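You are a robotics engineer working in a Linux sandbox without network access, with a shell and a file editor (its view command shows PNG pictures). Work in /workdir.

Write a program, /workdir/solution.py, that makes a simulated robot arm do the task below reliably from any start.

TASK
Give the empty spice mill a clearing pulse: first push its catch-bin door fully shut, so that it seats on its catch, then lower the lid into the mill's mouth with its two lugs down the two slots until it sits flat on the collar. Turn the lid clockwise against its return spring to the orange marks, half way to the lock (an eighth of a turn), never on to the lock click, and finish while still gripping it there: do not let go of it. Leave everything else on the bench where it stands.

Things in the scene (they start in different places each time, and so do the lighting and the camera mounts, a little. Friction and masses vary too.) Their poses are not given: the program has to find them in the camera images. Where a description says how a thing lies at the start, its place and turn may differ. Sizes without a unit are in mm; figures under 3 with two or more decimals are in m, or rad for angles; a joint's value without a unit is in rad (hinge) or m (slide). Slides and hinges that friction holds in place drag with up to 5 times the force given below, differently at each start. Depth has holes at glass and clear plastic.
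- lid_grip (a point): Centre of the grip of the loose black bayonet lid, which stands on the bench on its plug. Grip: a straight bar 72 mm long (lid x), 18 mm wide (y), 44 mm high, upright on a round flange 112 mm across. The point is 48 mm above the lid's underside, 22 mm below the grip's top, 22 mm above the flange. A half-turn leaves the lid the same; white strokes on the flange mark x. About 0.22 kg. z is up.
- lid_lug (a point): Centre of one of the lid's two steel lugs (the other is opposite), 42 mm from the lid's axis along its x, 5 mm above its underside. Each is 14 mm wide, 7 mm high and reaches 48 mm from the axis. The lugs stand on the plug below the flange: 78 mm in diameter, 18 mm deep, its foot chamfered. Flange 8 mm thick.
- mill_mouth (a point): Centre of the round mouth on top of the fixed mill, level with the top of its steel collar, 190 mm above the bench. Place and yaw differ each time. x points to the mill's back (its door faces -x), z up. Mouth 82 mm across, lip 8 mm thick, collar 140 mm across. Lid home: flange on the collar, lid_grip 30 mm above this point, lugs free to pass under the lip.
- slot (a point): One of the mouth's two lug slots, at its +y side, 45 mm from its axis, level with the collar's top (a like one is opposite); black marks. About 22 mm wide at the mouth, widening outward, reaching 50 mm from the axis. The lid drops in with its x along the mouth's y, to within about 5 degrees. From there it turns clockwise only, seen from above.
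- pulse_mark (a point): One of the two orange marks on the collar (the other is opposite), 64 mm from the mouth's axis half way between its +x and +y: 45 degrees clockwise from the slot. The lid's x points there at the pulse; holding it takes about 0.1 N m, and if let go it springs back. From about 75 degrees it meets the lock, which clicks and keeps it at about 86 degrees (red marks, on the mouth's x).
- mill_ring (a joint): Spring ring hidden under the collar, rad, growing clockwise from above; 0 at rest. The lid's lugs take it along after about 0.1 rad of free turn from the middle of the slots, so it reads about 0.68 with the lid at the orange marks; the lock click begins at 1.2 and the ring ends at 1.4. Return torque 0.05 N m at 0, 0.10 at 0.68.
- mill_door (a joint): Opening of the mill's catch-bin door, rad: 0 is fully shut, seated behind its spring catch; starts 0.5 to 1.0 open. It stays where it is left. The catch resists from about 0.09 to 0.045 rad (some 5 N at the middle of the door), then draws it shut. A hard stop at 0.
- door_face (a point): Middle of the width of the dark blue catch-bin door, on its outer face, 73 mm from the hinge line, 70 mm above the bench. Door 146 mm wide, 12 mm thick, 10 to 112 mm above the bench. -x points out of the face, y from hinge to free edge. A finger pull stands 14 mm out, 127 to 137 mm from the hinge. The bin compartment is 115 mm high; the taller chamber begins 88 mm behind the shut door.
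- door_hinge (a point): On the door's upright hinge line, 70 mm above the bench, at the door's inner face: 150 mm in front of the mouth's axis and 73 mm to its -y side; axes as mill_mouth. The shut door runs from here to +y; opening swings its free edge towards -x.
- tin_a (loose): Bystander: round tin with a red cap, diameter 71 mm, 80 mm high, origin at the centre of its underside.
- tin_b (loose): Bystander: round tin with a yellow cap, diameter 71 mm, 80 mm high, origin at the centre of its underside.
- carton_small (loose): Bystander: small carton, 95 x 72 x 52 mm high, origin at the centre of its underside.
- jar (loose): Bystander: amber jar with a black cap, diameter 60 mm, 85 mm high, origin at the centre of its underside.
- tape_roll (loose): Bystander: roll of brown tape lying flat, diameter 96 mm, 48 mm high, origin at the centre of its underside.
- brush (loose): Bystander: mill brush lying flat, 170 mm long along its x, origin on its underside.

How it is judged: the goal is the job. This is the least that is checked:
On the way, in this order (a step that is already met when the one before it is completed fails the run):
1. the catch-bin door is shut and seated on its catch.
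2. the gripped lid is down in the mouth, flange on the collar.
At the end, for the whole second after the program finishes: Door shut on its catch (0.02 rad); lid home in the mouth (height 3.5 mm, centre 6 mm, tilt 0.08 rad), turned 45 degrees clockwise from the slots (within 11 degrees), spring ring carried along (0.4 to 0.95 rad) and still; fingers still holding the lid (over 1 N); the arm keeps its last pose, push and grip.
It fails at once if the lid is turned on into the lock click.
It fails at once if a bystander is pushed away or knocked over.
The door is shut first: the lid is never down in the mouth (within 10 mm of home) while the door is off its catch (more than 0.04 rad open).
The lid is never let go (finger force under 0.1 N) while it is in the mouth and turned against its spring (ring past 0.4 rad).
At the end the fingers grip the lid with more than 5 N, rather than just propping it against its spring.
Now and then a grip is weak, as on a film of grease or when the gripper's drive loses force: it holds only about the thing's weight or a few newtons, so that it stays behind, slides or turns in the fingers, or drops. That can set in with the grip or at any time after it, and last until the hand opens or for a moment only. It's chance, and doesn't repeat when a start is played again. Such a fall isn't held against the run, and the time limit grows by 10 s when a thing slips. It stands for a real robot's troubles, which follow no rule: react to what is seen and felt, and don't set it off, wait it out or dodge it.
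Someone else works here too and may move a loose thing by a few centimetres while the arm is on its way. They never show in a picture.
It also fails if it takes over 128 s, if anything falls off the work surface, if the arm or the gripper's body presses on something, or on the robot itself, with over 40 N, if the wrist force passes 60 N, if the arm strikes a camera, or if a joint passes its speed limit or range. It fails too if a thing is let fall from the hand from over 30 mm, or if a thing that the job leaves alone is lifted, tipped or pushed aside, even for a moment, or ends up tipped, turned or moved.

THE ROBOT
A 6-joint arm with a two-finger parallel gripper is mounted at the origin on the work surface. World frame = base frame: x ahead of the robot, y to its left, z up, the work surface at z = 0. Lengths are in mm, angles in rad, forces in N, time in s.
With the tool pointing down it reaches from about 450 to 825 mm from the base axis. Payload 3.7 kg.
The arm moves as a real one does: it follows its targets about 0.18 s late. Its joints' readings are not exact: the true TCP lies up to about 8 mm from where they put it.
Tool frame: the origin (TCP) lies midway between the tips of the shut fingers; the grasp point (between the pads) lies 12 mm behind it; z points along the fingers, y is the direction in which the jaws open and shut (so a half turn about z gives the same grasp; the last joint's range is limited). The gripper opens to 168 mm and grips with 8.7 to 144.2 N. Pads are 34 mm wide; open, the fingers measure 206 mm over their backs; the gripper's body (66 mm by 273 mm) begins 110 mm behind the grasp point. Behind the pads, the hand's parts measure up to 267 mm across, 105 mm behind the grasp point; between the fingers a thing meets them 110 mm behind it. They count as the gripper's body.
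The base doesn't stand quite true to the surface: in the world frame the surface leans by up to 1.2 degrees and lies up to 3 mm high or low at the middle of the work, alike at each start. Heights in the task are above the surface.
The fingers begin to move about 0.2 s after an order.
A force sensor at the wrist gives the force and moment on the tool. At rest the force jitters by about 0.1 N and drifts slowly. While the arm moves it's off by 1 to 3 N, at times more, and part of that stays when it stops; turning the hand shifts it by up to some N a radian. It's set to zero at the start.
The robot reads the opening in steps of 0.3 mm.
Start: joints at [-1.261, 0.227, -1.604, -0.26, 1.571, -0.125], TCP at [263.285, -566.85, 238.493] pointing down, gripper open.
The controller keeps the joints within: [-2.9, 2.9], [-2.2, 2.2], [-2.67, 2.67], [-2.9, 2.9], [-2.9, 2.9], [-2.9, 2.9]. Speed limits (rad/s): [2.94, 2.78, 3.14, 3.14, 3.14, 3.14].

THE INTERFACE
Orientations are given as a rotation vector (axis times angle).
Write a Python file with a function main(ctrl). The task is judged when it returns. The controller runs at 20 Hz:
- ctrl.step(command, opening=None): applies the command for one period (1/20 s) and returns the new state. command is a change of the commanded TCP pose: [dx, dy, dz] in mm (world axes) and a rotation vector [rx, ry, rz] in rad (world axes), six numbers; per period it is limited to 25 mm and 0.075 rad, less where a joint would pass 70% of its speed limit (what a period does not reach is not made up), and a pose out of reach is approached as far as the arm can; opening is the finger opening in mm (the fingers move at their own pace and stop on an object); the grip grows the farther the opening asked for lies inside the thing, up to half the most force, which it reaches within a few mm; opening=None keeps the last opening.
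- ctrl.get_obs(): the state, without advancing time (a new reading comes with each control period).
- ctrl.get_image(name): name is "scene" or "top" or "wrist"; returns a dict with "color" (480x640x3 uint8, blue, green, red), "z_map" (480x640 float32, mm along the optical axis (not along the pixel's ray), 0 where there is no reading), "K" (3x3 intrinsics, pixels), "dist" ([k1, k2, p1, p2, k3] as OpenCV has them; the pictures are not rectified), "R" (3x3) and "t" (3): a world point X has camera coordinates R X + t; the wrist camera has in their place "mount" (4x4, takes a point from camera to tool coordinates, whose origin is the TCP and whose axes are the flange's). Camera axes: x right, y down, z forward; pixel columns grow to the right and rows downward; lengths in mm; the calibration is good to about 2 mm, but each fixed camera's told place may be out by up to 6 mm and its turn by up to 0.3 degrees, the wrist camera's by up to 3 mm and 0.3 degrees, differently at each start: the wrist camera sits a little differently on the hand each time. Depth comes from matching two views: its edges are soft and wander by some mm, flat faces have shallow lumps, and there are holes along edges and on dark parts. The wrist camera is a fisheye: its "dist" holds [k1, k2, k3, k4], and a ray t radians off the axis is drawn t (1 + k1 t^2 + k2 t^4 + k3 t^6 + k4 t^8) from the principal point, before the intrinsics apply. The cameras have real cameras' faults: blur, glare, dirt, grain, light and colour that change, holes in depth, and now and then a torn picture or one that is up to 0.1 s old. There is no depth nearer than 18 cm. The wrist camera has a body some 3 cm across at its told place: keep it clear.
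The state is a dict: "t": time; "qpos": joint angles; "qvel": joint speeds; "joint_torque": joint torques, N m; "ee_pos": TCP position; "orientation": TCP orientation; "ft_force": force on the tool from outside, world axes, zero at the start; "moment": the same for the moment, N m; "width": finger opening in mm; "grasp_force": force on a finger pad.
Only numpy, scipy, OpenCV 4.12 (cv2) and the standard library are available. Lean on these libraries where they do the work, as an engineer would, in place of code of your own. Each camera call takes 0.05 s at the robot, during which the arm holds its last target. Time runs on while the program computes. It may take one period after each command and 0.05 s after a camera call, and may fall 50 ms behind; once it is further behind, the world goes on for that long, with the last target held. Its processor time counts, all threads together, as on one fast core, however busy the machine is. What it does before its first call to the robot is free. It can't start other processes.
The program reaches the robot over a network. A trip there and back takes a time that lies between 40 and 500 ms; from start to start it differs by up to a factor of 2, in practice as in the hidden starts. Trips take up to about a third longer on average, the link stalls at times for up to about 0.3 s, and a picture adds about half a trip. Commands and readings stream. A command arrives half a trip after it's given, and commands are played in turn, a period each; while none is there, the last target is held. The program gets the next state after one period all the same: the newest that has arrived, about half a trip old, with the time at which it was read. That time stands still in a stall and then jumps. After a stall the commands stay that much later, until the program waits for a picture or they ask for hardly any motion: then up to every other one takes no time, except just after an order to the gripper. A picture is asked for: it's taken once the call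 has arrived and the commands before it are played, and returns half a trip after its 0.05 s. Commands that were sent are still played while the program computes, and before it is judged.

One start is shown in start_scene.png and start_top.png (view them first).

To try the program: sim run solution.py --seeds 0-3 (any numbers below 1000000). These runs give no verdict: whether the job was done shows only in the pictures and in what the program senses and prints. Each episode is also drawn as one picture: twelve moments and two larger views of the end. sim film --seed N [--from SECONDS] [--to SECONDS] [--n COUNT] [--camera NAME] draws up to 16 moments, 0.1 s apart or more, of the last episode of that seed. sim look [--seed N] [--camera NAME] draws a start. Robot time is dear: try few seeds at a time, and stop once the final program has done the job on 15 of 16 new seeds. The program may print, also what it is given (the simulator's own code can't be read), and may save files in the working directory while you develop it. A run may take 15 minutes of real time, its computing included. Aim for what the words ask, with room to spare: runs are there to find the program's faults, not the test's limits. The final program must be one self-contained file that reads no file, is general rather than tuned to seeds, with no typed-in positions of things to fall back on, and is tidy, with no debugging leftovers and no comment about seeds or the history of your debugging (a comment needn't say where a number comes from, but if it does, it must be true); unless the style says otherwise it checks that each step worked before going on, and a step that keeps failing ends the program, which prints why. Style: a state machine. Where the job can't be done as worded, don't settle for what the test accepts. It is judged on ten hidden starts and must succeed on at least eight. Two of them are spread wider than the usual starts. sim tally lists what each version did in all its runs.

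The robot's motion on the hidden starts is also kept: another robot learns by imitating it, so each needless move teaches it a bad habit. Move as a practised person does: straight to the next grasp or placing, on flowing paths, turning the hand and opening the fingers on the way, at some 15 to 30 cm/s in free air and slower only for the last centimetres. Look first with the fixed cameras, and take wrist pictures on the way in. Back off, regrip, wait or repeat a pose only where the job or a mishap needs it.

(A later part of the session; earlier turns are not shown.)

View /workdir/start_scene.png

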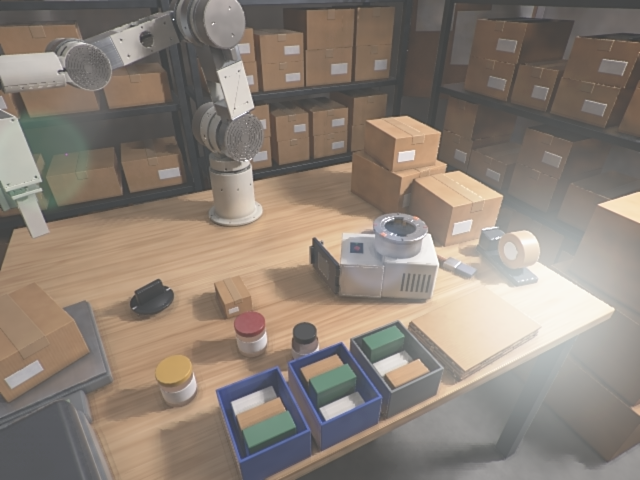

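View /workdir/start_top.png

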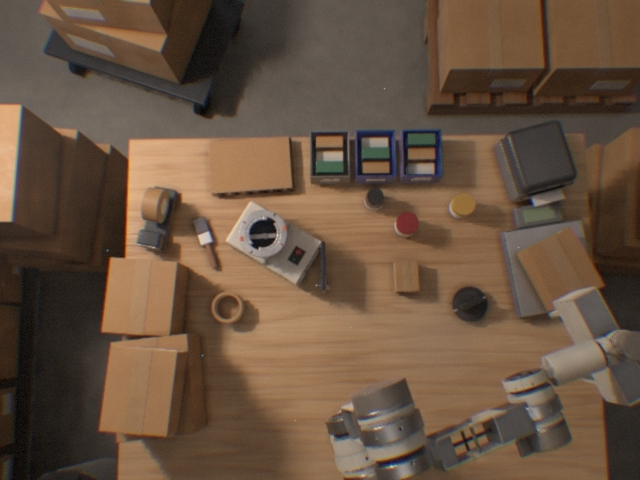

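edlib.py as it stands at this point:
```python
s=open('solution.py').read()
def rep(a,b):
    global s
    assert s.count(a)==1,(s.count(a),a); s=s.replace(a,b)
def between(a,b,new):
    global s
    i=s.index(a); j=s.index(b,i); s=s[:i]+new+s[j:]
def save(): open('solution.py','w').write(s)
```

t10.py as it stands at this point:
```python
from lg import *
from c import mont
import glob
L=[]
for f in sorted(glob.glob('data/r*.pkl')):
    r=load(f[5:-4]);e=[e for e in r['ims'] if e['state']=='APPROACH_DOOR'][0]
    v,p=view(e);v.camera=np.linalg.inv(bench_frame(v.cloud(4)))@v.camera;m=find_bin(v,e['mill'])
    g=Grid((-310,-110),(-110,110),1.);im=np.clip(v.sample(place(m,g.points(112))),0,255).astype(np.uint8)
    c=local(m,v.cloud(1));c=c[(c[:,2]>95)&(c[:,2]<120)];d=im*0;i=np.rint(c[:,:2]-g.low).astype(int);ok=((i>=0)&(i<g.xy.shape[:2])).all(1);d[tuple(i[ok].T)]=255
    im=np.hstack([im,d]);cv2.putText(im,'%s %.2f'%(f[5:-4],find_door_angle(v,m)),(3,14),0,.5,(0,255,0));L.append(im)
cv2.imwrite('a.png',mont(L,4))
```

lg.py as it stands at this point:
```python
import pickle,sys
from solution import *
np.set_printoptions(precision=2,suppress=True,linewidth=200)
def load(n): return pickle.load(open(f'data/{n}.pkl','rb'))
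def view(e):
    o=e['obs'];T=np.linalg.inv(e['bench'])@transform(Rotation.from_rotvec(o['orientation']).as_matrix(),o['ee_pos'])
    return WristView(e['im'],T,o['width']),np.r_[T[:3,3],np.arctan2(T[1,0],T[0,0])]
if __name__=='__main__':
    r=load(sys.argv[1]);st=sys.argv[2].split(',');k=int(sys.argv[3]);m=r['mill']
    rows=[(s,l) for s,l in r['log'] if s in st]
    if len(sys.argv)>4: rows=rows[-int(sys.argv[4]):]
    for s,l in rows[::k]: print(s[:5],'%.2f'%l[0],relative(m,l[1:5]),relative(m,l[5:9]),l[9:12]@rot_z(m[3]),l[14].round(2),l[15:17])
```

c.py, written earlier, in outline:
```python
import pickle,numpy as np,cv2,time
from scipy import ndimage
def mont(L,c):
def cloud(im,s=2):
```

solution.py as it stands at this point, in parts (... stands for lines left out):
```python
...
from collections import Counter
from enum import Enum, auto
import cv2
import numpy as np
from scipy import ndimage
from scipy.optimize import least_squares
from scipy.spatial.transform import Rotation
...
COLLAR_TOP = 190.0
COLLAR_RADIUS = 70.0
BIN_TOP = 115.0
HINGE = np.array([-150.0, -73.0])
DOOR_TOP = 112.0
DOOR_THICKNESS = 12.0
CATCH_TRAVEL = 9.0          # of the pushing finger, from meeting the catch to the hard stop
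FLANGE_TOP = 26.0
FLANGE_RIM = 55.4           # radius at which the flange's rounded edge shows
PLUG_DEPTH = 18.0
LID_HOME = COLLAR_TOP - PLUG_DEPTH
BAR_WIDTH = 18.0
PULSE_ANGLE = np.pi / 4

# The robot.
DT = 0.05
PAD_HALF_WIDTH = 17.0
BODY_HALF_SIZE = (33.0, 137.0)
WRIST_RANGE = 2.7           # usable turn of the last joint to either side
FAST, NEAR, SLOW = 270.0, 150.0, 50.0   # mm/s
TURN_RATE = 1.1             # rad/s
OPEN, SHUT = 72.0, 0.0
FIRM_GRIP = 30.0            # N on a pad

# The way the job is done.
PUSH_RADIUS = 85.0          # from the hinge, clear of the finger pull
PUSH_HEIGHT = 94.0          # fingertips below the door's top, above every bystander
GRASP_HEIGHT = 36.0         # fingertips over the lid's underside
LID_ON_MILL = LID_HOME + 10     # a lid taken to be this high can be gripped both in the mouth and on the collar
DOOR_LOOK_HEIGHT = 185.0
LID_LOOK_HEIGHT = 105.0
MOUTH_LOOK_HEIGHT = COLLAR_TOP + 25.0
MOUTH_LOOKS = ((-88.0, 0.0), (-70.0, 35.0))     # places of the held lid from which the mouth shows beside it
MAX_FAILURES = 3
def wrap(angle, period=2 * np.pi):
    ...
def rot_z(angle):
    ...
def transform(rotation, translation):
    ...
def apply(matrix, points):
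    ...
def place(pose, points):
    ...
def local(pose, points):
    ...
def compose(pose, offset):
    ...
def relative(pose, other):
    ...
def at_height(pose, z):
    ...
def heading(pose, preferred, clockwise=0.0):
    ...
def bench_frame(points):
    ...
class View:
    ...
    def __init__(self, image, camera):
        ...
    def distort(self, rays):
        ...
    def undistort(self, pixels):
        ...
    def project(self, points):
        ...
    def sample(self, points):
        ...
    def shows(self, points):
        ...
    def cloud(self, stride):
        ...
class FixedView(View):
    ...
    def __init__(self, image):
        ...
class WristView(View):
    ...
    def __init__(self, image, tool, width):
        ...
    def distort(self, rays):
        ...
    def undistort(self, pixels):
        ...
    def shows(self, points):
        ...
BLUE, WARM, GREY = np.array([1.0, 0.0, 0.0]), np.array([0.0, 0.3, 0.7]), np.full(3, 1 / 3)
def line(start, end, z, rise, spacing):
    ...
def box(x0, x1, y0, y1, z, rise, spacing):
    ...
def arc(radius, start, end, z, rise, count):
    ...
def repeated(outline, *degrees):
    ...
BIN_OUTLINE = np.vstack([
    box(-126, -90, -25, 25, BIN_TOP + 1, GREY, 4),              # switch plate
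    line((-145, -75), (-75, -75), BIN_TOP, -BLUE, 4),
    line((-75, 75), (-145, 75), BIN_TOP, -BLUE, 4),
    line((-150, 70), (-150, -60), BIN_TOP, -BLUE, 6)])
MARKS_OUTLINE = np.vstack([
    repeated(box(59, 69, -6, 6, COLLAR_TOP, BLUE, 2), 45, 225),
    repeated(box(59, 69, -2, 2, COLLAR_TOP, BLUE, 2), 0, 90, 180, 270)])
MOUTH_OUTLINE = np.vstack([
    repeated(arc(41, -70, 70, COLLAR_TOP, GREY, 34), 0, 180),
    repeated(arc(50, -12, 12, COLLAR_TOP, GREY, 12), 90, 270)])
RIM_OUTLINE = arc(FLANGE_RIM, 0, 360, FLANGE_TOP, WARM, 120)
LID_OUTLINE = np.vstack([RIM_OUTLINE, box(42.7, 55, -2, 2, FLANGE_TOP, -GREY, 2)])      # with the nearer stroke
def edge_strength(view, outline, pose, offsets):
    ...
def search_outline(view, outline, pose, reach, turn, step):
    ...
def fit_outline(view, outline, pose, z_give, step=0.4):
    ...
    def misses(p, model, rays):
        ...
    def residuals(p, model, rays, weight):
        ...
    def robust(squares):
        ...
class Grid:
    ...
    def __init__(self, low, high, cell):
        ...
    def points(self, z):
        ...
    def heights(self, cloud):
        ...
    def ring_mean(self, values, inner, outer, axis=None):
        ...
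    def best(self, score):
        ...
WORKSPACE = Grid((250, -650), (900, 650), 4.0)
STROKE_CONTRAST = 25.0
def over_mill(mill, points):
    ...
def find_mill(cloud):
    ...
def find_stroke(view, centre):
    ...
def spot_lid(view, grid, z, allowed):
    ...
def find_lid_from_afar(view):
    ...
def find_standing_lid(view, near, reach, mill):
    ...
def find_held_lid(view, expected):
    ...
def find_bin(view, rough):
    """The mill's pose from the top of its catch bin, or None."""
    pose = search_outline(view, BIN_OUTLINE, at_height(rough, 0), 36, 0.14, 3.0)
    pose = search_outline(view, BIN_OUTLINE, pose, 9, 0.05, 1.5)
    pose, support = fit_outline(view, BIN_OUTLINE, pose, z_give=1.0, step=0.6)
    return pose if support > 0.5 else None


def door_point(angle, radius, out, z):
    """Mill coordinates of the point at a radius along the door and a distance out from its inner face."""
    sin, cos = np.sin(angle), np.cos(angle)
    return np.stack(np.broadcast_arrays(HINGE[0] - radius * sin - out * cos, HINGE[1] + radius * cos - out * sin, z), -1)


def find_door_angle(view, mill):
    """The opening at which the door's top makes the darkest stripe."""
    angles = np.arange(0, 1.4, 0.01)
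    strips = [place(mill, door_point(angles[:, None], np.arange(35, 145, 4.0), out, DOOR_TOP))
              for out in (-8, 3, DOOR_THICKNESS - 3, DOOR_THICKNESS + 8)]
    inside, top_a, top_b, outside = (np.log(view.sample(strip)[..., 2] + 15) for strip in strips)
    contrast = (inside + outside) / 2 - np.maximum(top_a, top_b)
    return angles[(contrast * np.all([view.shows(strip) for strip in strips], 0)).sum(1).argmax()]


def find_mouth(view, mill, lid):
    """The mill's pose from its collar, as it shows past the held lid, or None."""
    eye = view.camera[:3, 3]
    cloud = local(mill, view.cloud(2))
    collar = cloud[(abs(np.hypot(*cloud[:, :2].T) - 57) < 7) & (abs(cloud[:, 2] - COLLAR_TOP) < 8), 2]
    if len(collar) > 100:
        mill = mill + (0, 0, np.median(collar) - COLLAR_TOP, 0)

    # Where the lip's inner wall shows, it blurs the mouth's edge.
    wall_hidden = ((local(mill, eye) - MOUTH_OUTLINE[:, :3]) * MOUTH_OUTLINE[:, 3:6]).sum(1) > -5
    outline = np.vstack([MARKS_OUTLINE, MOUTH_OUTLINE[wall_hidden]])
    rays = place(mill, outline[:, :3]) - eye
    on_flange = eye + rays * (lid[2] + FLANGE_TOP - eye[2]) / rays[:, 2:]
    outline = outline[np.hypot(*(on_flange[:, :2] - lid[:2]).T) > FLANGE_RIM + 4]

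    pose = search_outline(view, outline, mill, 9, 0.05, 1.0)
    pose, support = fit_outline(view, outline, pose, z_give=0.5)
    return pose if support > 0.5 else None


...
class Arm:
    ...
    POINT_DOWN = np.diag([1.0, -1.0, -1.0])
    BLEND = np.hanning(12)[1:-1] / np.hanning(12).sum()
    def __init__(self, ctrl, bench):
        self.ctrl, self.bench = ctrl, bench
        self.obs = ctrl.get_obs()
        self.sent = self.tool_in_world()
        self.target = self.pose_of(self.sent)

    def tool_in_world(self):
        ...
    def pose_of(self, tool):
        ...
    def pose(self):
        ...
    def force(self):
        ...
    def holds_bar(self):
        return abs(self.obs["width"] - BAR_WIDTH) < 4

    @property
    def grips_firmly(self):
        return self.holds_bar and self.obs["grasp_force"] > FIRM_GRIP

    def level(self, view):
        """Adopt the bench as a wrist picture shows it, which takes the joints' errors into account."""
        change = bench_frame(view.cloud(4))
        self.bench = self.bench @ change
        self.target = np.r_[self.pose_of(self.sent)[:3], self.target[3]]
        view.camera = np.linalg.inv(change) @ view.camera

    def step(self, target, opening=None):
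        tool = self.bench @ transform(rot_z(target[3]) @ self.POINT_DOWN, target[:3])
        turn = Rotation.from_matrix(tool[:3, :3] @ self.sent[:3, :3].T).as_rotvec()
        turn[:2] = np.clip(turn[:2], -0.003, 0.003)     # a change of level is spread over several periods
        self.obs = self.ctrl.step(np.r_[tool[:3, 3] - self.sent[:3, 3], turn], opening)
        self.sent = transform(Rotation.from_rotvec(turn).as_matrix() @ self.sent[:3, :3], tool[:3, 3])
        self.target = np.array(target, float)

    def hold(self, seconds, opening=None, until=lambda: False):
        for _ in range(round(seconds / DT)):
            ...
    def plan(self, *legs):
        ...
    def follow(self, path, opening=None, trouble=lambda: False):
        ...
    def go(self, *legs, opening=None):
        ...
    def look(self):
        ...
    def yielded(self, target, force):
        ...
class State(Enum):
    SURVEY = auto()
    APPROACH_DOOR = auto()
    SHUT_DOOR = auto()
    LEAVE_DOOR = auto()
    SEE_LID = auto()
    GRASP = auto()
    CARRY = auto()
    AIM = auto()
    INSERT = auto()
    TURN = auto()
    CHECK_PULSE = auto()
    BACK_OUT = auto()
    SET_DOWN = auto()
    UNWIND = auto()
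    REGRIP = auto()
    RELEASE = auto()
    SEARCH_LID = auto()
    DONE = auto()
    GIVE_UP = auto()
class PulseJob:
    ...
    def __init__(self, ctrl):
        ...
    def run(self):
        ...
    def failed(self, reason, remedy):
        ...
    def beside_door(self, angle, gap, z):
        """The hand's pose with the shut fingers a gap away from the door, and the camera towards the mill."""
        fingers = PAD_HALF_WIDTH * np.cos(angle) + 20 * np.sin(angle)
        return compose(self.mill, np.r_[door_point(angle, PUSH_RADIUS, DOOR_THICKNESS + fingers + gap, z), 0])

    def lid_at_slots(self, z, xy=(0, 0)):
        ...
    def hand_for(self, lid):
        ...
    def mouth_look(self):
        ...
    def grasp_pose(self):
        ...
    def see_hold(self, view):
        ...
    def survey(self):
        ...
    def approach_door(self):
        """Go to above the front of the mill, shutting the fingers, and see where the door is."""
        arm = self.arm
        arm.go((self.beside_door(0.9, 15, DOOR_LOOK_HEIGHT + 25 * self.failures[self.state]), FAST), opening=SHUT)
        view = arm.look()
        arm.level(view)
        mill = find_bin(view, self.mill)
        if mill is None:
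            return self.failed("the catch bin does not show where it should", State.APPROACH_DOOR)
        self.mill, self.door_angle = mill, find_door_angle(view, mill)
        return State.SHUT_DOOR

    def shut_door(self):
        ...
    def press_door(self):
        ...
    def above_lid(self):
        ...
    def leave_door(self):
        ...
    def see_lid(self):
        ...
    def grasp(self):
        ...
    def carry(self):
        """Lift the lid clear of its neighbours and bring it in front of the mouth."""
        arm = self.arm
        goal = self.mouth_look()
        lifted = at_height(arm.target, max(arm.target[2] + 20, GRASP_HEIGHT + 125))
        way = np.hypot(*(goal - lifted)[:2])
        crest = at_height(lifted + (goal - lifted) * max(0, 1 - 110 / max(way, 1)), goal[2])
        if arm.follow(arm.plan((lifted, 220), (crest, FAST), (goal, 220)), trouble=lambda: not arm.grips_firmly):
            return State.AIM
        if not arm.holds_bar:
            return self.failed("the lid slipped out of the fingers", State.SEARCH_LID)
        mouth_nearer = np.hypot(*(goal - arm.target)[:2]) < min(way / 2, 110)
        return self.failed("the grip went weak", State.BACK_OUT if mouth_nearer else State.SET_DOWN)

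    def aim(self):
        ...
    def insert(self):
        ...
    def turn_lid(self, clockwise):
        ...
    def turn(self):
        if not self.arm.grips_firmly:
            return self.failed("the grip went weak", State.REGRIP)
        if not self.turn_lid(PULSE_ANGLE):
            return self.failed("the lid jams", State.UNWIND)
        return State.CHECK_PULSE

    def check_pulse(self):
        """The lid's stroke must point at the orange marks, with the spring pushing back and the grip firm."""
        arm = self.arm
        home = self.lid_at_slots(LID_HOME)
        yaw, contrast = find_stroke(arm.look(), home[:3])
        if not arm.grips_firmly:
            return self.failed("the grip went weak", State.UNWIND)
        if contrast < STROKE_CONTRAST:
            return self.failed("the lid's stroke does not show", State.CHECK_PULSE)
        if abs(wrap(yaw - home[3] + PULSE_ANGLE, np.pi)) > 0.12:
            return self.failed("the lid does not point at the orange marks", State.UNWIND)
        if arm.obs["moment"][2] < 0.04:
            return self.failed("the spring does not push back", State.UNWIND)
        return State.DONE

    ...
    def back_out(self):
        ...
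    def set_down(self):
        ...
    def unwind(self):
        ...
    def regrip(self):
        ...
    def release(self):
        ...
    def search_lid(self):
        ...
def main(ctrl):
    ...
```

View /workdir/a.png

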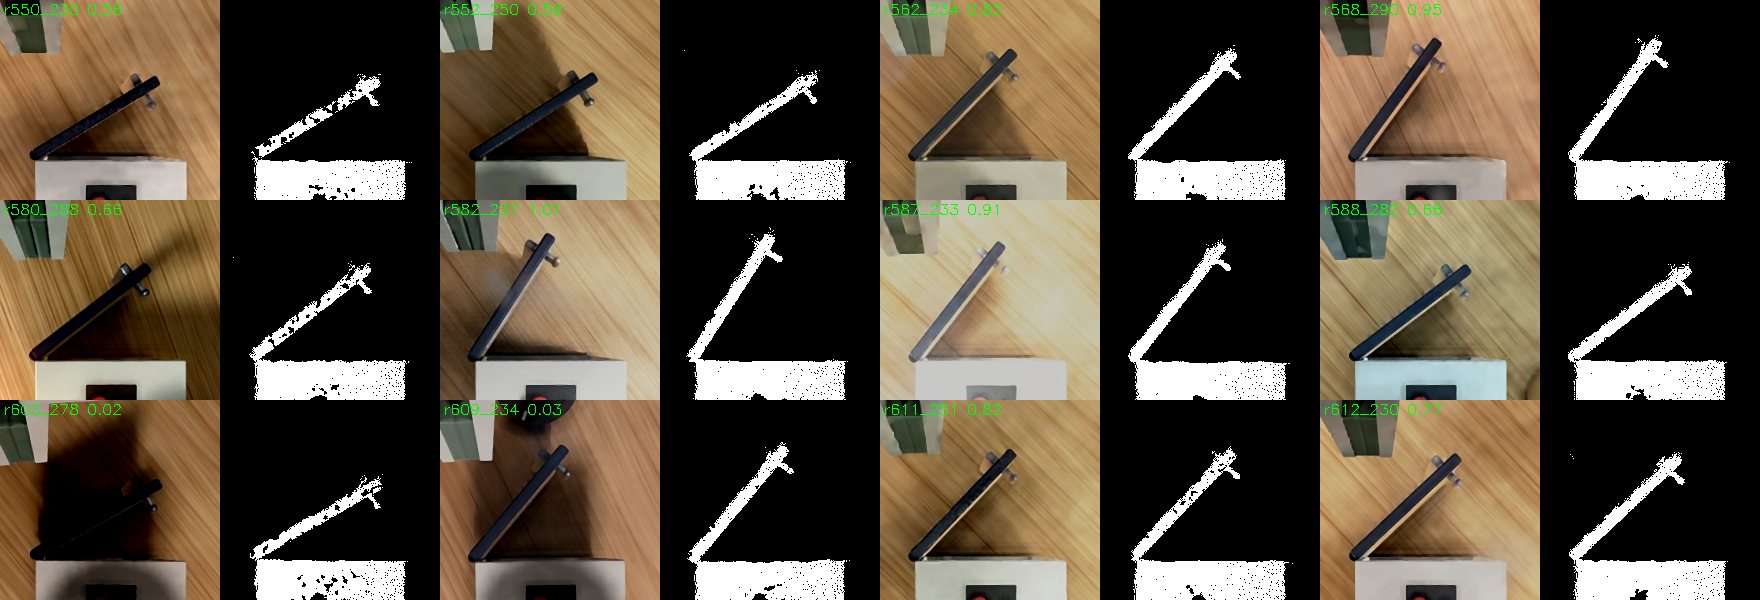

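```bash
cd /workdir; cat > ed.py <<'E'
from edlib import *
between('def door_point','def find_mouth','''def find_door_angle(view, mill):
    """The opening at which the door takes in most of the points at the height of its top, or None."""
    cloud = local(mill, view.cloud(2))
    xy = cloud[(abs(cloud[:, 2] - DOOR_TOP + 4) < 12) & (cloud[:, 0] < HINGE[0] - 2), :2] - HINGE
    angles = np.arange(0, 1.5, 0.01)
    along, out = xy @ [-np.sin(angles), np.cos(angles)], xy @ [-np.cos(angles), -np.sin(angles)]
    score = ((along > 35) * (along < 145) * np.exp(-(out / (DOOR_THICKNESS / 2) - 1) ** 2)).sum(0)
    return angles[score.argmax()] if score.max() > 80 else None


''')
rep('''        fingers = PAD_HALF_WIDTH * np.cos(angle) + 20 * np.sin(angle)
        return compose(self.mill, np.r_[door_point(angle, PUSH_RADIUS, DOOR_THICKNESS + fingers + gap, z), 0])
''','''        fingers = PAD_HALF_WIDTH * np.cos(angle) + FINGER_THICKNESS * np.sin(angle)
        point = place(np.r_[HINGE, 0, angle], (-DOOR_THICKNESS - fingers - gap, PUSH_RADIUS, z))
        return compose(self.mill, np.r_[point, 0])
''')
rep('''PAD_HALF_WIDTH = 17.0
''','''PAD_HALF_WIDTH = 17.0
FINGER_THICKNESS = 20.0
''')
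rep('''        self.mill, self.door_angle = mill, find_door_angle(view, mill)
''','''        self.mill, self.door_angle = mill, find_door_angle(view, mill)
        if self.door_angle is None:
            return self.failed("the door does not show", State.APPROACH_DOOR)
''')
rep('''        self.target = self.pose_of(self.sent)
''','''        self.target = self.pose_of(self.sent)
        self.last_firm = -np.inf
''')
rep('''    def level(self''','''    @property
    def grip_failing(self):
        """The bar is gone, or the force on it has been low for more than a flicker."""
        return not self.holds_bar or self.obs["t"] - self.last_firm > 0.35

    def level(self''')
rep('''        self.target = np.array(target, float)
''','''        self.target = np.array(target, float)
        if self.grips_firmly:
            self.last_firm = self.obs["t"]
''')
rep('trouble=lambda: not arm.grips_firmly','trouble=lambda: arm.grip_failing')
rep('''        if not self.arm.grips_firmly:
''','''        if self.arm.grip_failing:
''')
rep('''        if not arm.grips_firmly:
''','''        if not arm.hold(0.35, until=lambda: arm.grips_firmly):
''')
save()
E
python3 ed.py; sed -i 's/return angles\[score.argmax()\] if score/print(score.max(),angles[score.argmax()]);&/' solution.py; python3 t10.py; sed -i 's/print(score.max(),angles\[score.argmax()\]);//' solution.py
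cat solution.py devtail.py > dev.py; for s in 5 9; do sim run dev.py --seeds $s | grep -v drawn & done; wait; sim run dev.py --seeds 12-19 | grep -v drawn
```

```text
328.1348221858708 0.54
365.0523276073755 0.5700000000000001
431.01570423166595 0.8
437.90214460589937 0.93
336.2426859789017 0.65
420.5838698240494 0.99
398.8354770459349 0.89
416.23309799032626 0.64
364.677289917243 0.52
399.9429098681714 0.86
359.2787149209369 0.8
420.0984765012804 0.75
seed 9: ran (25.12 s, 0.18 s of it while the program computed)
  peaks (forces smoothed over 0.04 s; joint_speed as a share of its limit): {'wrist_N': 11.04, 'joint_speed': 0.47}; upsets: ['lid was moved 22 mm at 5.7 s']
  printed:
    DONE | SURVEY 0.9, APPROACH_DOOR 4.6, SHUT_DOOR 8.5, LEAVE_DOOR 10.0, SEE_LID 10.9, GRASP 12.8, CARRY 15.1, AIM 17.3, INSERT 20.8, TURN 22.0, CHECK_PULSE 23.0
    mill [607.06 232.03  -3.58   1.14] door 0.86 lid [ 429.8  -121.09    0.97    0.79] in_hand [ -0.47  -1.99 -41.75   0.01] support [0.82, 0.97, 0.96, 0.84]
    end force [-2.54 -1.24 -2.64] moment [-0.4   0.77  0.12] grip 72.09498524665833
    data/r607_232.pkl
1 run
seed 5: ran (27.7 s, 0.33 s of it while the program computed)
  peaks (forces smoothed over 0.04 s; joint_speed as a share of its limit): {'wrist_N': 32.77, 'joint_speed': 0.38}
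  printed:
    DONE | SURVEY 1.4, APPROACH_DOOR 5.4, SHUT_DOOR 8.8, LEAVE_DOOR 11.1, SEE_LID 12.1, GRASP 14.1, CARRY 17.0, AIM 19.4, INSERT 23.1, TURN 24.4, CHECK_PULSE 25.4
    mill [603.12 272.34  -2.18   0.9 ] door 0.52 lid [ 509.51 -264.72    2.11    0.61] in_hand [  0.13  -1.46 -40.5    0.01] support [0.93, 0.96, 0.94, 0.85]
    end force [-23.15  -7.25  21.47] moment [-1.69  6.66  0.66] grip 72.1267819404602
    data/r603_272.pkl
1 run
seed 12: ran (24.47 s, 0.26 s of it while the program computed)
  peaks (forces smoothed over 0.04 s; joint_speed as a share of its limit): {'wrist_N': 29.23, 'joint_speed': 0.48}
  printed:
    DONE | SURVEY 1.1, APPROACH_DOOR 4.9, SHUT_DOOR 8.3, LEAVE_DOOR 10.2, SEE_LID 11.1, GRASP 12.8, CARRY 15.6, AIM 17.7, INSERT 20.2, TURN 21.4, CHECK_PULSE 22.3
    mill [564.04 285.27  -1.63   0.84] door 0.66 lid [ 545.08 -134.72    2.23    1.11] in_hand [  0.34  -0.26 -36.     0.01] support [0.8, 0.96, 0.94, 0.9]
    end force [-6.58 -0.46  8.76] moment [-0.53  1.52  0.29] grip 72.08112716674805
    data/r564_285.pkl
seed 13: ran (24.69 s, 0.32 s of it while the program computed)
  peaks (forces smoothed over 0.04 s; joint_speed as a share of its limit): {'wrist_N': 18.82, 'joint_speed': 0.35}; upsets: ['lid was moved 32 mm at 2.9 s']
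  printed:
    DONE | SURVEY 1.0, APPROACH_DOOR 4.7, SHUT_DOOR 8.3, LEAVE_DOOR 10.3, SEE_LID 11.1, GRASP 13.1, CARRY 15.8, AIM 18.0, INSERT 20.4, TURN 21.5, CHECK_PULSE 22.4
    mill [606.1  277.18  -1.75   0.88] door 0.54 lid [ 500.   -192.11    2.27   -0.06] in_hand [ -1.13  -2.51 -36.     0.01] support [1.0, 0.95, 0.93, 0.88]
    end force [-7.63 -4.68 11.97] moment [-1.86  3.25  0.31] grip 72.25193738937378
    data/r606_277.pkl
seed 14: ran (24.58 s, 0.27 s of it while the program computed)
  peaks (forces smoothed over 0.04 s; joint_speed as a share of its limit): {'wrist_N': 12.96, 'joint_speed': 0.44}
  printed:
    DONE | SURVEY 1.0, APPROACH_DOOR 4.6, SHUT_DOOR 8.6, LEAVE_DOOR 10.0, SEE_LID 10.9, GRASP 12.7, CARRY 15.4, AIM 17.8, INSERT 20.2, TURN 21.4, CHECK_PULSE 22.4
    mill [602.79 239.89  -2.26   1.18] door 0.81 lid [533.61 -90.95   0.78   1.42] in_hand [  0.13  -1.28 -36.     0.01] support [0.95, 0.98, 0.96, 0.85]
    end force [-0.88 -2.24  4.72] moment [-1.23  0.25  0.19] grip 72.08941340446472
    data/r602_239.pkl
seed 15: ran (26.27 s, 0.36 s of it while the program computed)
  peaks (forces smoothed over 0.04 s; joint_speed as a share of its limit): {'wrist_N': 26.71, 'joint_speed': 0.34}
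  printed:
    DONE | SURVEY 1.0, APPROACH_DOOR 4.8, SHUT_DOOR 8.9, LEAVE_DOOR 10.9, SEE_LID 11.8, GRASP 13.6, CARRY 16.3, AIM 18.5, INSERT 22.1, TURN 23.2, CHECK_PULSE 24.1
    mill [594.96 277.21  -0.35   0.77] door 0.78 lid [ 623.89 -182.11    3.43   -0.4 ] in_hand [ -0.9    2.36 -42.17   0.01] support [0.98, 0.99, 0.94, 0.93]
    end force [-3.15 -1.51  6.65] moment [-0.18  1.4   0.21] grip 71.98463201522827
    data/r594_277.pkl
seed 16: ran (26.55 s, 0.3 s of it while the program computed)
  peaks (forces smoothed over 0.04 s; joint_speed as a share of its limit): {'wrist_N': 21.52, 'joint_speed': 0.34}; upsets: ['lid was moved 20 mm at 10.8 s']
  printed:
    DONE | SURVEY 1.1, APPROACH_DOOR 4.8, SHUT_DOOR 8.8, LEAVE_DOOR 11.4, SEE_LID 12.3, GRASP 14.2, CARRY 17.4, AIM 19.7, INSERT 22.2, TURN 23.4, CHECK_PULSE 24.3
    mill [584.01 246.31  -1.39   0.92] door 0.81 lid [ 555.92 -368.34    2.04   -0.62] in_hand [ -0.14  -0.23 -36.     0.01] support [0.92, 0.94, 0.95, 0.92]
    end force [-1.9  -2.87  6.64] moment [-1.06  0.98  0.25] grip 72.08908438682556
    data/r584_246.pkl
seed 17: ran (24.63 s, 0.3 s of it while the program computed)
  peaks (forces smoothed over 0.04 s; joint_speed as a share of its limit): {'wrist_N': 16.57, 'joint_speed': 0.34}
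  printed:
    DONE | SURVEY 0.9, APPROACH_DOOR 4.5, SHUT_DOOR 8.0, LEAVE_DOOR 10.8, SEE_LID 11.6, GRASP 13.3, CARRY 15.8, AIM 18.0, INSERT 20.4, TURN 21.6, CHECK_PULSE 22.5
    mill [606.61 222.79  -0.85   0.93] door 0.6 lid [ 628.42 -183.23    1.71   -1.25] in_hand [  0.17   0.38 -36.    -0.  ] support [1.0, 0.97, 0.8, 0.9]
    end force [-3.52 -3.14  8.25] moment [-1.45  1.47  0.28] grip 72.1342670917511
    data/r606_222.pkl
seed 18: ran (25.53 s, 0.2 s of it while the program computed)
  peaks (forces smoothed over 0.04 s; joint_speed as a share of its limit): {'wrist_N': 27.68, 'joint_speed': 0.51}; upsets: ['lid was moved 35 mm at 10.5 s']
  printed:
    DONE | SURVEY 0.9, APPROACH_DOOR 4.5, SHUT_DOOR 8.4, LEAVE_DOOR 11.0, SEE_LID 11.8, GRASP 13.7, CARRY 16.8, AIM 19.1, INSERT 21.3, TURN 22.5, CHECK_PULSE 23.4
    mill [572.96 268.59  -1.96   0.79] door 0.99 lid [ 473.42 -344.48    2.62    1.48] in_hand [  0.14  -1.23 -36.     0.01] support [0.99, 0.9, 0.94, 0.88]
    end force [-2.7  -1.57  5.38] moment [-0.39  1.21  0.18] grip 72.12796211242676
    data/r572_268.pkl
seed 19: ran (25.75 s, 0.24 s of it while the program computed)
  peaks (forces smoothed over 0.04 s; joint_speed as a share of its limit): {'wrist_N': 19.44, 'joint_speed': 0.35}
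  printed:
    DONE | SURVEY 1.0, APPROACH_DOOR 4.9, SHUT_DOOR 8.7, LEAVE_DOOR 11.1, SEE_LID 11.9, GRASP 13.7, CARRY 16.8, AIM 19.0, INSERT 21.4, TURN 22.7, CHECK_PULSE 23.5
    mill [577.6  285.65  -1.17   0.77] door 0.65 lid [ 416.77 -262.98    3.35   -0.15] in_hand [  0.06   1.33 -36.    -0.  ] support [1.0, 0.95, 0.85, 0.91]
    end force [-2.29 -2.07  4.87] moment [-0.92  1.13  0.21] grip 72.12174654006958
    data/r577_285.pkl
8 run
```

```bash
cd /workdir; cat > t11.py <<'E'
from lg import *
from c import mont
L=[]
for n in sys.argv[1:]:
    r=load(n);m=r['mill'];lg=r['log']
    pk={}
    for s,x in lg: pk[s]=max(pk.get(s,0),round(float(np.linalg.norm(x[9:12]))))
    print(n,pk,'min grip',min(x[16] for s,x in lg if s in('CARRY','AIM','INSERT','TURN')).round(), 'seat z',([x for s,x in lg if s=='TURN'][0][7]-m[2]-208).round(1))
    e=[e for e in r['ims'] if e['state']=='AIM'][-1];v,p=view(e);h=find_held_lid(v,compose(p,e['in_hand']))
    c=local(p,v.cloud(2));f=c[(np.hypot(*c[:,:2].T)<48)&(c[:,0]>22)&(abs(c[:,1])>14)&(abs(c[:,2]+10)<12),2]
    print('   ',relative(p,h),'depth z',np.median(f)-27.7 if len(f)>30 else None)
    im=e['im']['color'].copy();im=cv2.resize(im,None,fx=2,fy=2,interpolation=cv2.INTER_CUBIC)
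    for u in v.project(place(h,LID_OUTLINE[::2,:3])).tolist()+v.project(place(m,MARKS_OUTLINE[::2,:3])).tolist(): cv2.circle(im,(round(2*u[0]+.5),round(2*u[1]+.5)),1,(0,255,0),-1)
    L.append(im[260:700,260:900])
    L.append(cv2.resize(r['ims'][-1]['im']['color'],None,fx=2,fy=2,interpolation=cv2.INTER_CUBIC)[260:700,530:850])
cv2.imwrite('a.png',mont([np.hstack(L[i:i+2]) for i in range(0,len(L),2)],2))
E
python3 t11.py r607_232 r603_272 r594_277 r564_285 r572_268 r606_277; python3 lg.py r603_272 INSERT,TURN,CHECK_PULSE 3; python3 lg.py r607_232 INSERT,TURN,CHECK_PULSE 4
```

View /workdir/a.png

```text
r607_232 {'APPROACH_DOOR': 3, 'SHUT_DOOR': 7, 'LEAVE_DOOR': 11, 'SEE_LID': 2, 'GRASP': 2, 'CARRY': 9, 'AIM': 3, 'INSERT': 4, 'TURN': 6, 'CHECK_PULSE': 5, 'DONE': 4} min grip 72.0 seat z 1.7
    [ -0.47  -1.99 -41.75   0.01] depth z -37.47883901313823
r603_272 {'APPROACH_DOOR': 3, 'SHUT_DOOR': 8, 'LEAVE_DOOR': 16, 'SEE_LID': 3, 'GRASP': 2, 'CARRY': 8, 'AIM': 3, 'INSERT': 4, 'TURN': 17, 'CHECK_PULSE': 32, 'DONE': 32} min grip 72.0 seat z 1.3
    [  0.13  -1.46 -40.5    0.01] depth z -36.498044943896716
r594_277 {'APPROACH_DOOR': 4, 'SHUT_DOOR': 8, 'LEAVE_DOOR': 28, 'SEE_LID': 3, 'GRASP': 2, 'CARRY': 7, 'AIM': 3, 'INSERT': 3, 'TURN': 13, 'CHECK_PULSE': 9, 'DONE': 8} min grip 72.0 seat z 1.6
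    [ -0.9    2.36 -42.17   0.01] depth z -37.808691019127664
r564_285 {'APPROACH_DOOR': 3, 'SHUT_DOOR': 8, 'LEAVE_DOOR': 31, 'SEE_LID': 2, 'GRASP': 3, 'CARRY': 8, 'AIM': 3, 'INSERT': 5, 'TURN': 13, 'CHECK_PULSE': 11, 'DONE': 11} min grip 72.0 seat z 0.7
    [  0.34  -0.26 -39.53   0.01] depth z -36.885359060793746
r572_268 {'APPROACH_DOOR': 4, 'SHUT_DOOR': 8, 'LEAVE_DOOR': 28, 'SEE_LID': 4, 'GRASP': 2, 'CARRY': 7, 'AIM': 3, 'INSERT': 8, 'TURN': 23, 'CHECK_PULSE': 7, 'DONE': 6} min grip 72.0 seat z 1.1
    [  0.14  -1.23 -37.82   0.01] depth z -36.1658795502929
r606_277 {'APPROACH_DOOR': 3, 'SHUT_DOOR': 8, 'LEAVE_DOOR': 18, 'SEE_LID': 3, 'GRASP': 4, 'CARRY': 7, 'AIM': 3, 'INSERT': 6, 'TURN': 15, 'CHECK_PULSE': 15, 'DONE': 15} min grip 72.0 seat z 1.0
    [ -1.13  -2.51 -39.19   0.01] depth z -36.41904643748795
INSER 19.44 [  1.46   0.12 232.5   -1.58] [ -9.27   0.89 245.76  -1.57] [ 1.68 -0.66 -1.87] -0.02 [17.81 72.05]
INSER 19.58 [  1.46   0.12 231.15  -1.58] [ -1.24   0.89 240.1   -1.57] [ 0.42 -0.92 -2.47] -0.01 [17.81 72.05]
INSER 19.65 [  1.46   0.12 229.8   -1.58] [  1.    -0.08 238.2   -1.58] [ 0.68 -0.55 -1.66] -0.02 [17.81 72.06]
INSER 19.86 [  1.46   0.12 228.45  -1.58] [  1.26  -0.3  236.11  -1.58] [ 0.18 -0.9  -1.69] -0.01 [17.81 72.05]
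INSER 20.05 [  1.46   0.12 227.16  -1.58] [  1.42  -0.12 232.57  -1.58] [-0.69 -0.6  -1.96] -0.0 [17.81 72.05]
INSER 20.21 [  1.46   0.12 226.49  -1.58] [  1.45  -0.02 231.08  -1.58] [-0.19 -0.2  -1.94] -0.0 [17.81 72.05]
INSER 20.32 [  1.46   0.12 226.06  -1.58] [  1.43   0.05 229.45  -1.58] [-0.27 -0.1  -1.91] 0.0 [17.81 72.06]
INSER 20.46 [  1.46   0.12 225.28  -1.58] [  1.43   0.06 228.5   -1.58] [-0.31 -0.3  -2.21] -0.0 [17.81 72.06]
INSER 20.65 [  1.46   0.12 224.24  -1.58] [  1.4    0.08 227.28  -1.58] [-0.26 -0.69 -1.67] -0.01 [17.81 72.05]
INSER 20.81 [  1.46   0.12 223.17  -1.58] [  1.43   0.06 226.54  -1.58] [-0.25 -0.68 -1.83] -0.01 [17.81 72.05]
INSER 20.95 [  1.46   0.12 221.08  -1.58] [  1.44   0.03 225.99  -1.58] [-0.43 -0.59 -1.81] -0.0 [17.81 72.05]
INSER 21.11 [  1.46   0.12 218.38  -1.58] [  1.4    0.01 225.02  -1.58] [-0.39 -0.77 -1.68] -0.01 [17.81 72.05]
INSER 21.26 [  1.46   0.12 215.68  -1.58] [  1.36   0.02 223.95  -1.58] [-0.35 -0.93 -1.74] -0.02 [17.81 72.05]
INSER 21.39 [  1.46   0.12 213.16  -1.58] [  1.44  -0.03 222.94  -1.58] [ 0.37 -0.82 -1.24] -0.01 [17.81 72.05]
INSER 21.52 [  1.46   0.12 211.91  -1.58] [  1.41  -0.02 220.92  -1.58] [-0.08 -0.39 -1.57] -0.02 [17.81 72.06]
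INSER 21.71 [  1.46   0.12 211.38  -1.58] [  1.34   0.03 218.72  -1.58] [-0.43 -0.4  -1.72] -0.01 [17.81 72.05]
INSER 21.84 [  1.46   0.12 211.16  -1.58] [  1.36   0.02 215.47  -1.58] [ 0.24 -0.64 -1.89] -0.01 [17.81 72.06]
INSER 22.00 [  1.46   0.12 211.03  -1.58] [  1.31   0.05 213.11  -1.58] [-0.16 -0.7  -2.32] -0.01 [17.81 72.05]
INSER 22.13 [  1.46   0.12 210.21  -1.58] [  1.35   0.02 212.14  -1.58] [ 0.08 -0.55 -2.37] -0.01 [17.81 72.05]
INSER 22.28 [  1.46   0.12 209.46  -1.58] [  1.39  -0.01 211.62  -1.58] [ 0.03 -0.3  -2.22] -0.01 [17.81 72.06]
INSER 22.46 [  1.46   0.12 208.9   -1.58] [  1.4   -0.01 211.33  -1.58] [ 0.04 -0.43 -1.9 ] -0.01 [17.81 72.06]
INSER 22.57 [  1.46   0.12 208.54  -1.58] [  1.43  -0.03 211.13  -1.58] [-0.18 -0.48 -2.08] -0.0 [17.81 72.05]
INSER 22.72 [  1.46   0.12 208.14  -1.58] [  1.38   0.   210.33  -1.58] [ 0.22 -0.09 -2.05] -0.0 [17.81 72.05]
INSER 22.87 [  1.46   0.12 207.46  -1.58] [  1.37   0.01 209.53  -1.58] [ 0.01 -0.13 -1.98] -0.01 [17.81 72.05]
INSER 23.02 [  1.46   0.12 206.88  -1.58] [  1.52  -0.09 209.41  -1.58] [-0.66  0.29  1.  ] 0.01 [17.81 72.06]
TURN 23.20 [  1.46   0.12 208.96  -1.58] [  1.68  -0.18 209.33  -1.58] [-1.65  0.88  5.22] 0.03 [17.81 72.1 ]
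TURN 23.34 [  1.46   0.12 208.96  -1.59] [  1.97  -0.34 209.27  -1.58] [-2.76  1.89 10.15] 0.05 [17.81 72.13]
TURN 23.49 [  1.48   0.12 208.96  -1.67] [  2.22  -0.47 209.25  -1.58] [-3.48  2.1  13.32] 0.05 [17.81 72.18]
TURN 23.55 [  1.49   0.12 208.96  -1.82] [  2.36  -0.55 209.23  -1.58] [-3.73  2.61 15.05] 0.06 [17.81 72.19]
TURN 23.78 [  1.68  -0.02 208.96  -1.99] [  2.4   -0.58 209.23  -1.58] [-2.64  1.51 16.27] 0.08 [17.81 72.1 ]
TURN 23.95 [  1.78  -0.15 208.96  -2.15] [  1.8   -0.81 209.28  -1.61] [-2.54 -1.87 11.99] 0.21 [17.81 72.12]
TURN 24.10 [  1.78  -0.29 208.96  -2.29] [  1.61  -0.82 209.22  -1.7 ] [-5.05 -1.67 12.97] 0.3 [17.81 72.14]
TURN 24.25 [  1.72  -0.44 208.96  -2.35] [  1.51  -0.82 209.2   -1.84] [-5.56 -0.64 11.5 ] 0.25 [17.81 72.12]
CHECK 24.41 [  1.66  -0.54 208.96  -2.36] [  1.42  -0.73 209.18  -2.01] [-5.36  0.56  8.64] 0.26 [17.81 72.11]
CHECK 24.51 [  1.66  -0.54 208.96  -2.36] [  1.32  -0.65 209.13  -2.13] [-6.3   1.86  7.77] 0.33 [17.81 72.13]
CHECK 24.71 [  1.66  -0.54 208.96  -2.36] [  1.27  -0.21 209.03  -2.29] [-15.06   9.19  16.25] 0.59 [17.81 72.13]
INSER 17.36 [  1.99  -0.48 233.75  -1.58] [ -0.57   0.31 242.24  -1.58] [ 0.31 -0.03 -3.1 ] 0.01 [17.81 72.1 ]
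INSER 17.57 [  1.99  -0.48 231.95  -1.58] [  1.66  -1.19 239.54  -1.58] [-0.25 -0.27 -1.59] 0.01 [17.81 72.1 ]
INSER 17.78 [  1.99  -0.48 230.15  -1.58] [  1.64  -0.78 234.73  -1.58] [-0.05  0.02 -1.83] 0.0 [17.81 72.1 ]
INSER 17.98 [  1.99  -0.48 228.41  -1.58] [  1.92  -0.66 232.74  -1.58] [-0.12  0.21 -1.79] 0.01 [17.81 72.1 ]
INSER 18.17 [  1.99  -0.48 227.5   -1.58] [  1.95  -0.56 230.86  -1.58] [-0.51  0.21 -2.08] 0.01 [17.81 72.1 ]
INSER 18.32 [  1.99  -0.48 226.12  -1.58] [  1.92  -0.54 229.15  -1.58] [-0.09  0.2  -1.98] 0.01 [17.81 72.1 ]
INSER 18.57 [  1.99  -0.48 224.76  -1.58] [  1.89  -0.57 227.89  -1.58] [-0.21  0.01 -2.21] 0.0 [17.81 72.1 ]
INSER 18.77 [  1.99  -0.48 221.72  -1.58] [  1.9   -0.6  227.05  -1.58] [-0.14  0.07 -2.29] 0.0 [17.81 72.1 ]
INSER 18.98 [  1.99  -0.48 218.12  -1.58] [  1.87  -0.57 225.22  -1.58] [-0.02  0.3  -1.89] 0.01 [17.81 72.1 ]
INSER 19.15 [  1.99  -0.48 214.62  -1.58] [  1.91  -0.62 222.9   -1.58] [-0.55  0.2  -2.09] 0.0 [17.81 72.1 ]
INSER 19.33 [  1.99  -0.48 213.    -1.58] [  1.85  -0.55 219.81  -1.58] [-0.15 -0.14 -1.97] -0.0 [17.81 72.1 ]
INSER 19.57 [  1.99  -0.48 212.48  -1.58] [  1.86  -0.56 216.29  -1.58] [-0.42 -0.23 -1.93] 0.01 [17.81 72.1 ]
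INSER 19.76 [  1.99  -0.48 211.7   -1.58] [  1.84  -0.54 213.6   -1.58] [-0.31  0.28 -2.31] 0.01 [17.81 72.1 ]
INSER 19.98 [  1.99  -0.48 210.72  -1.58] [  1.88  -0.59 212.99  -1.58] [-0.23  0.17 -1.95] -0.0 [17.81 72.1 ]
INSER 20.15 [  1.99  -0.48 209.98  -1.58] [  1.91  -0.62 212.36  -1.58] [-0.28  0.17 -2.31] 0.01 [17.81 72.1 ]
INSER 20.37 [  1.99  -0.48 209.12  -1.58] [  1.86  -0.56 211.05  -1.58] [ 0.05  0.07 -2.43] 0.01 [17.81 72.1 ]
INSER 20.52 [  1.99  -0.48 208.24  -1.58] [  1.87  -0.57 210.5   -1.58] [-0.36  0.04 -2.3 ] 0.01 [17.81 72.1 ]
INSER 20.78 [  1.99  -0.48 207.55  -1.58] [  1.94  -0.71 209.9   -1.58] [-0.57  0.42  0.49] -0.03 [17.81 72.1 ]
TURN 20.86 [  1.98  -0.48 209.36  -1.58] [  2.11  -0.96 209.63  -1.58] [-0.56  1.37  5.09] -0.04 [17.81 72.1 ]
TURN 21.18 [  1.94  -0.48 209.36  -1.67] [  2.14  -1.26 208.95  -1.58] [-0.57  0.34  5.86] -0.0 [17.81 72.1 ]
TURN 21.38 [  1.85  -0.46 209.36  -1.88] [  2.    -1.09 208.72  -1.58] [ 0.74 -0.97  5.28] 0.07 [17.81 72.1 ]
TURN 21.58 [  1.75  -0.42 209.36  -2.1 ] [  1.71  -0.89 208.66  -1.62] [-0.24 -0.59  4.17] 0.08 [17.81 72.1 ]
TURN 21.77 [  1.68  -0.36 209.36  -2.29] [  1.41  -0.91 208.57  -1.76] [-1.92 -0.82  4.41] 0.14 [17.81 72.09]
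TURN 21.98 [  1.66  -0.34 209.36  -2.36] [  1.25  -0.85 208.53  -1.97] [-2.32 -0.36  4.29] 0.15 [17.81 72.09]
CHECK 22.15 [  1.65  -0.34 209.36  -2.36] [  1.18  -0.74 208.5   -2.19] [-2.65  0.18  3.07] 0.15 [17.81 72.09]
CHECK 22.36 [  1.65  -0.34 209.36  -2.36] [  1.15  -0.68 208.49  -2.32] [-3.07  1.51  2.53] 0.15 [17.81 72.1 ]
```

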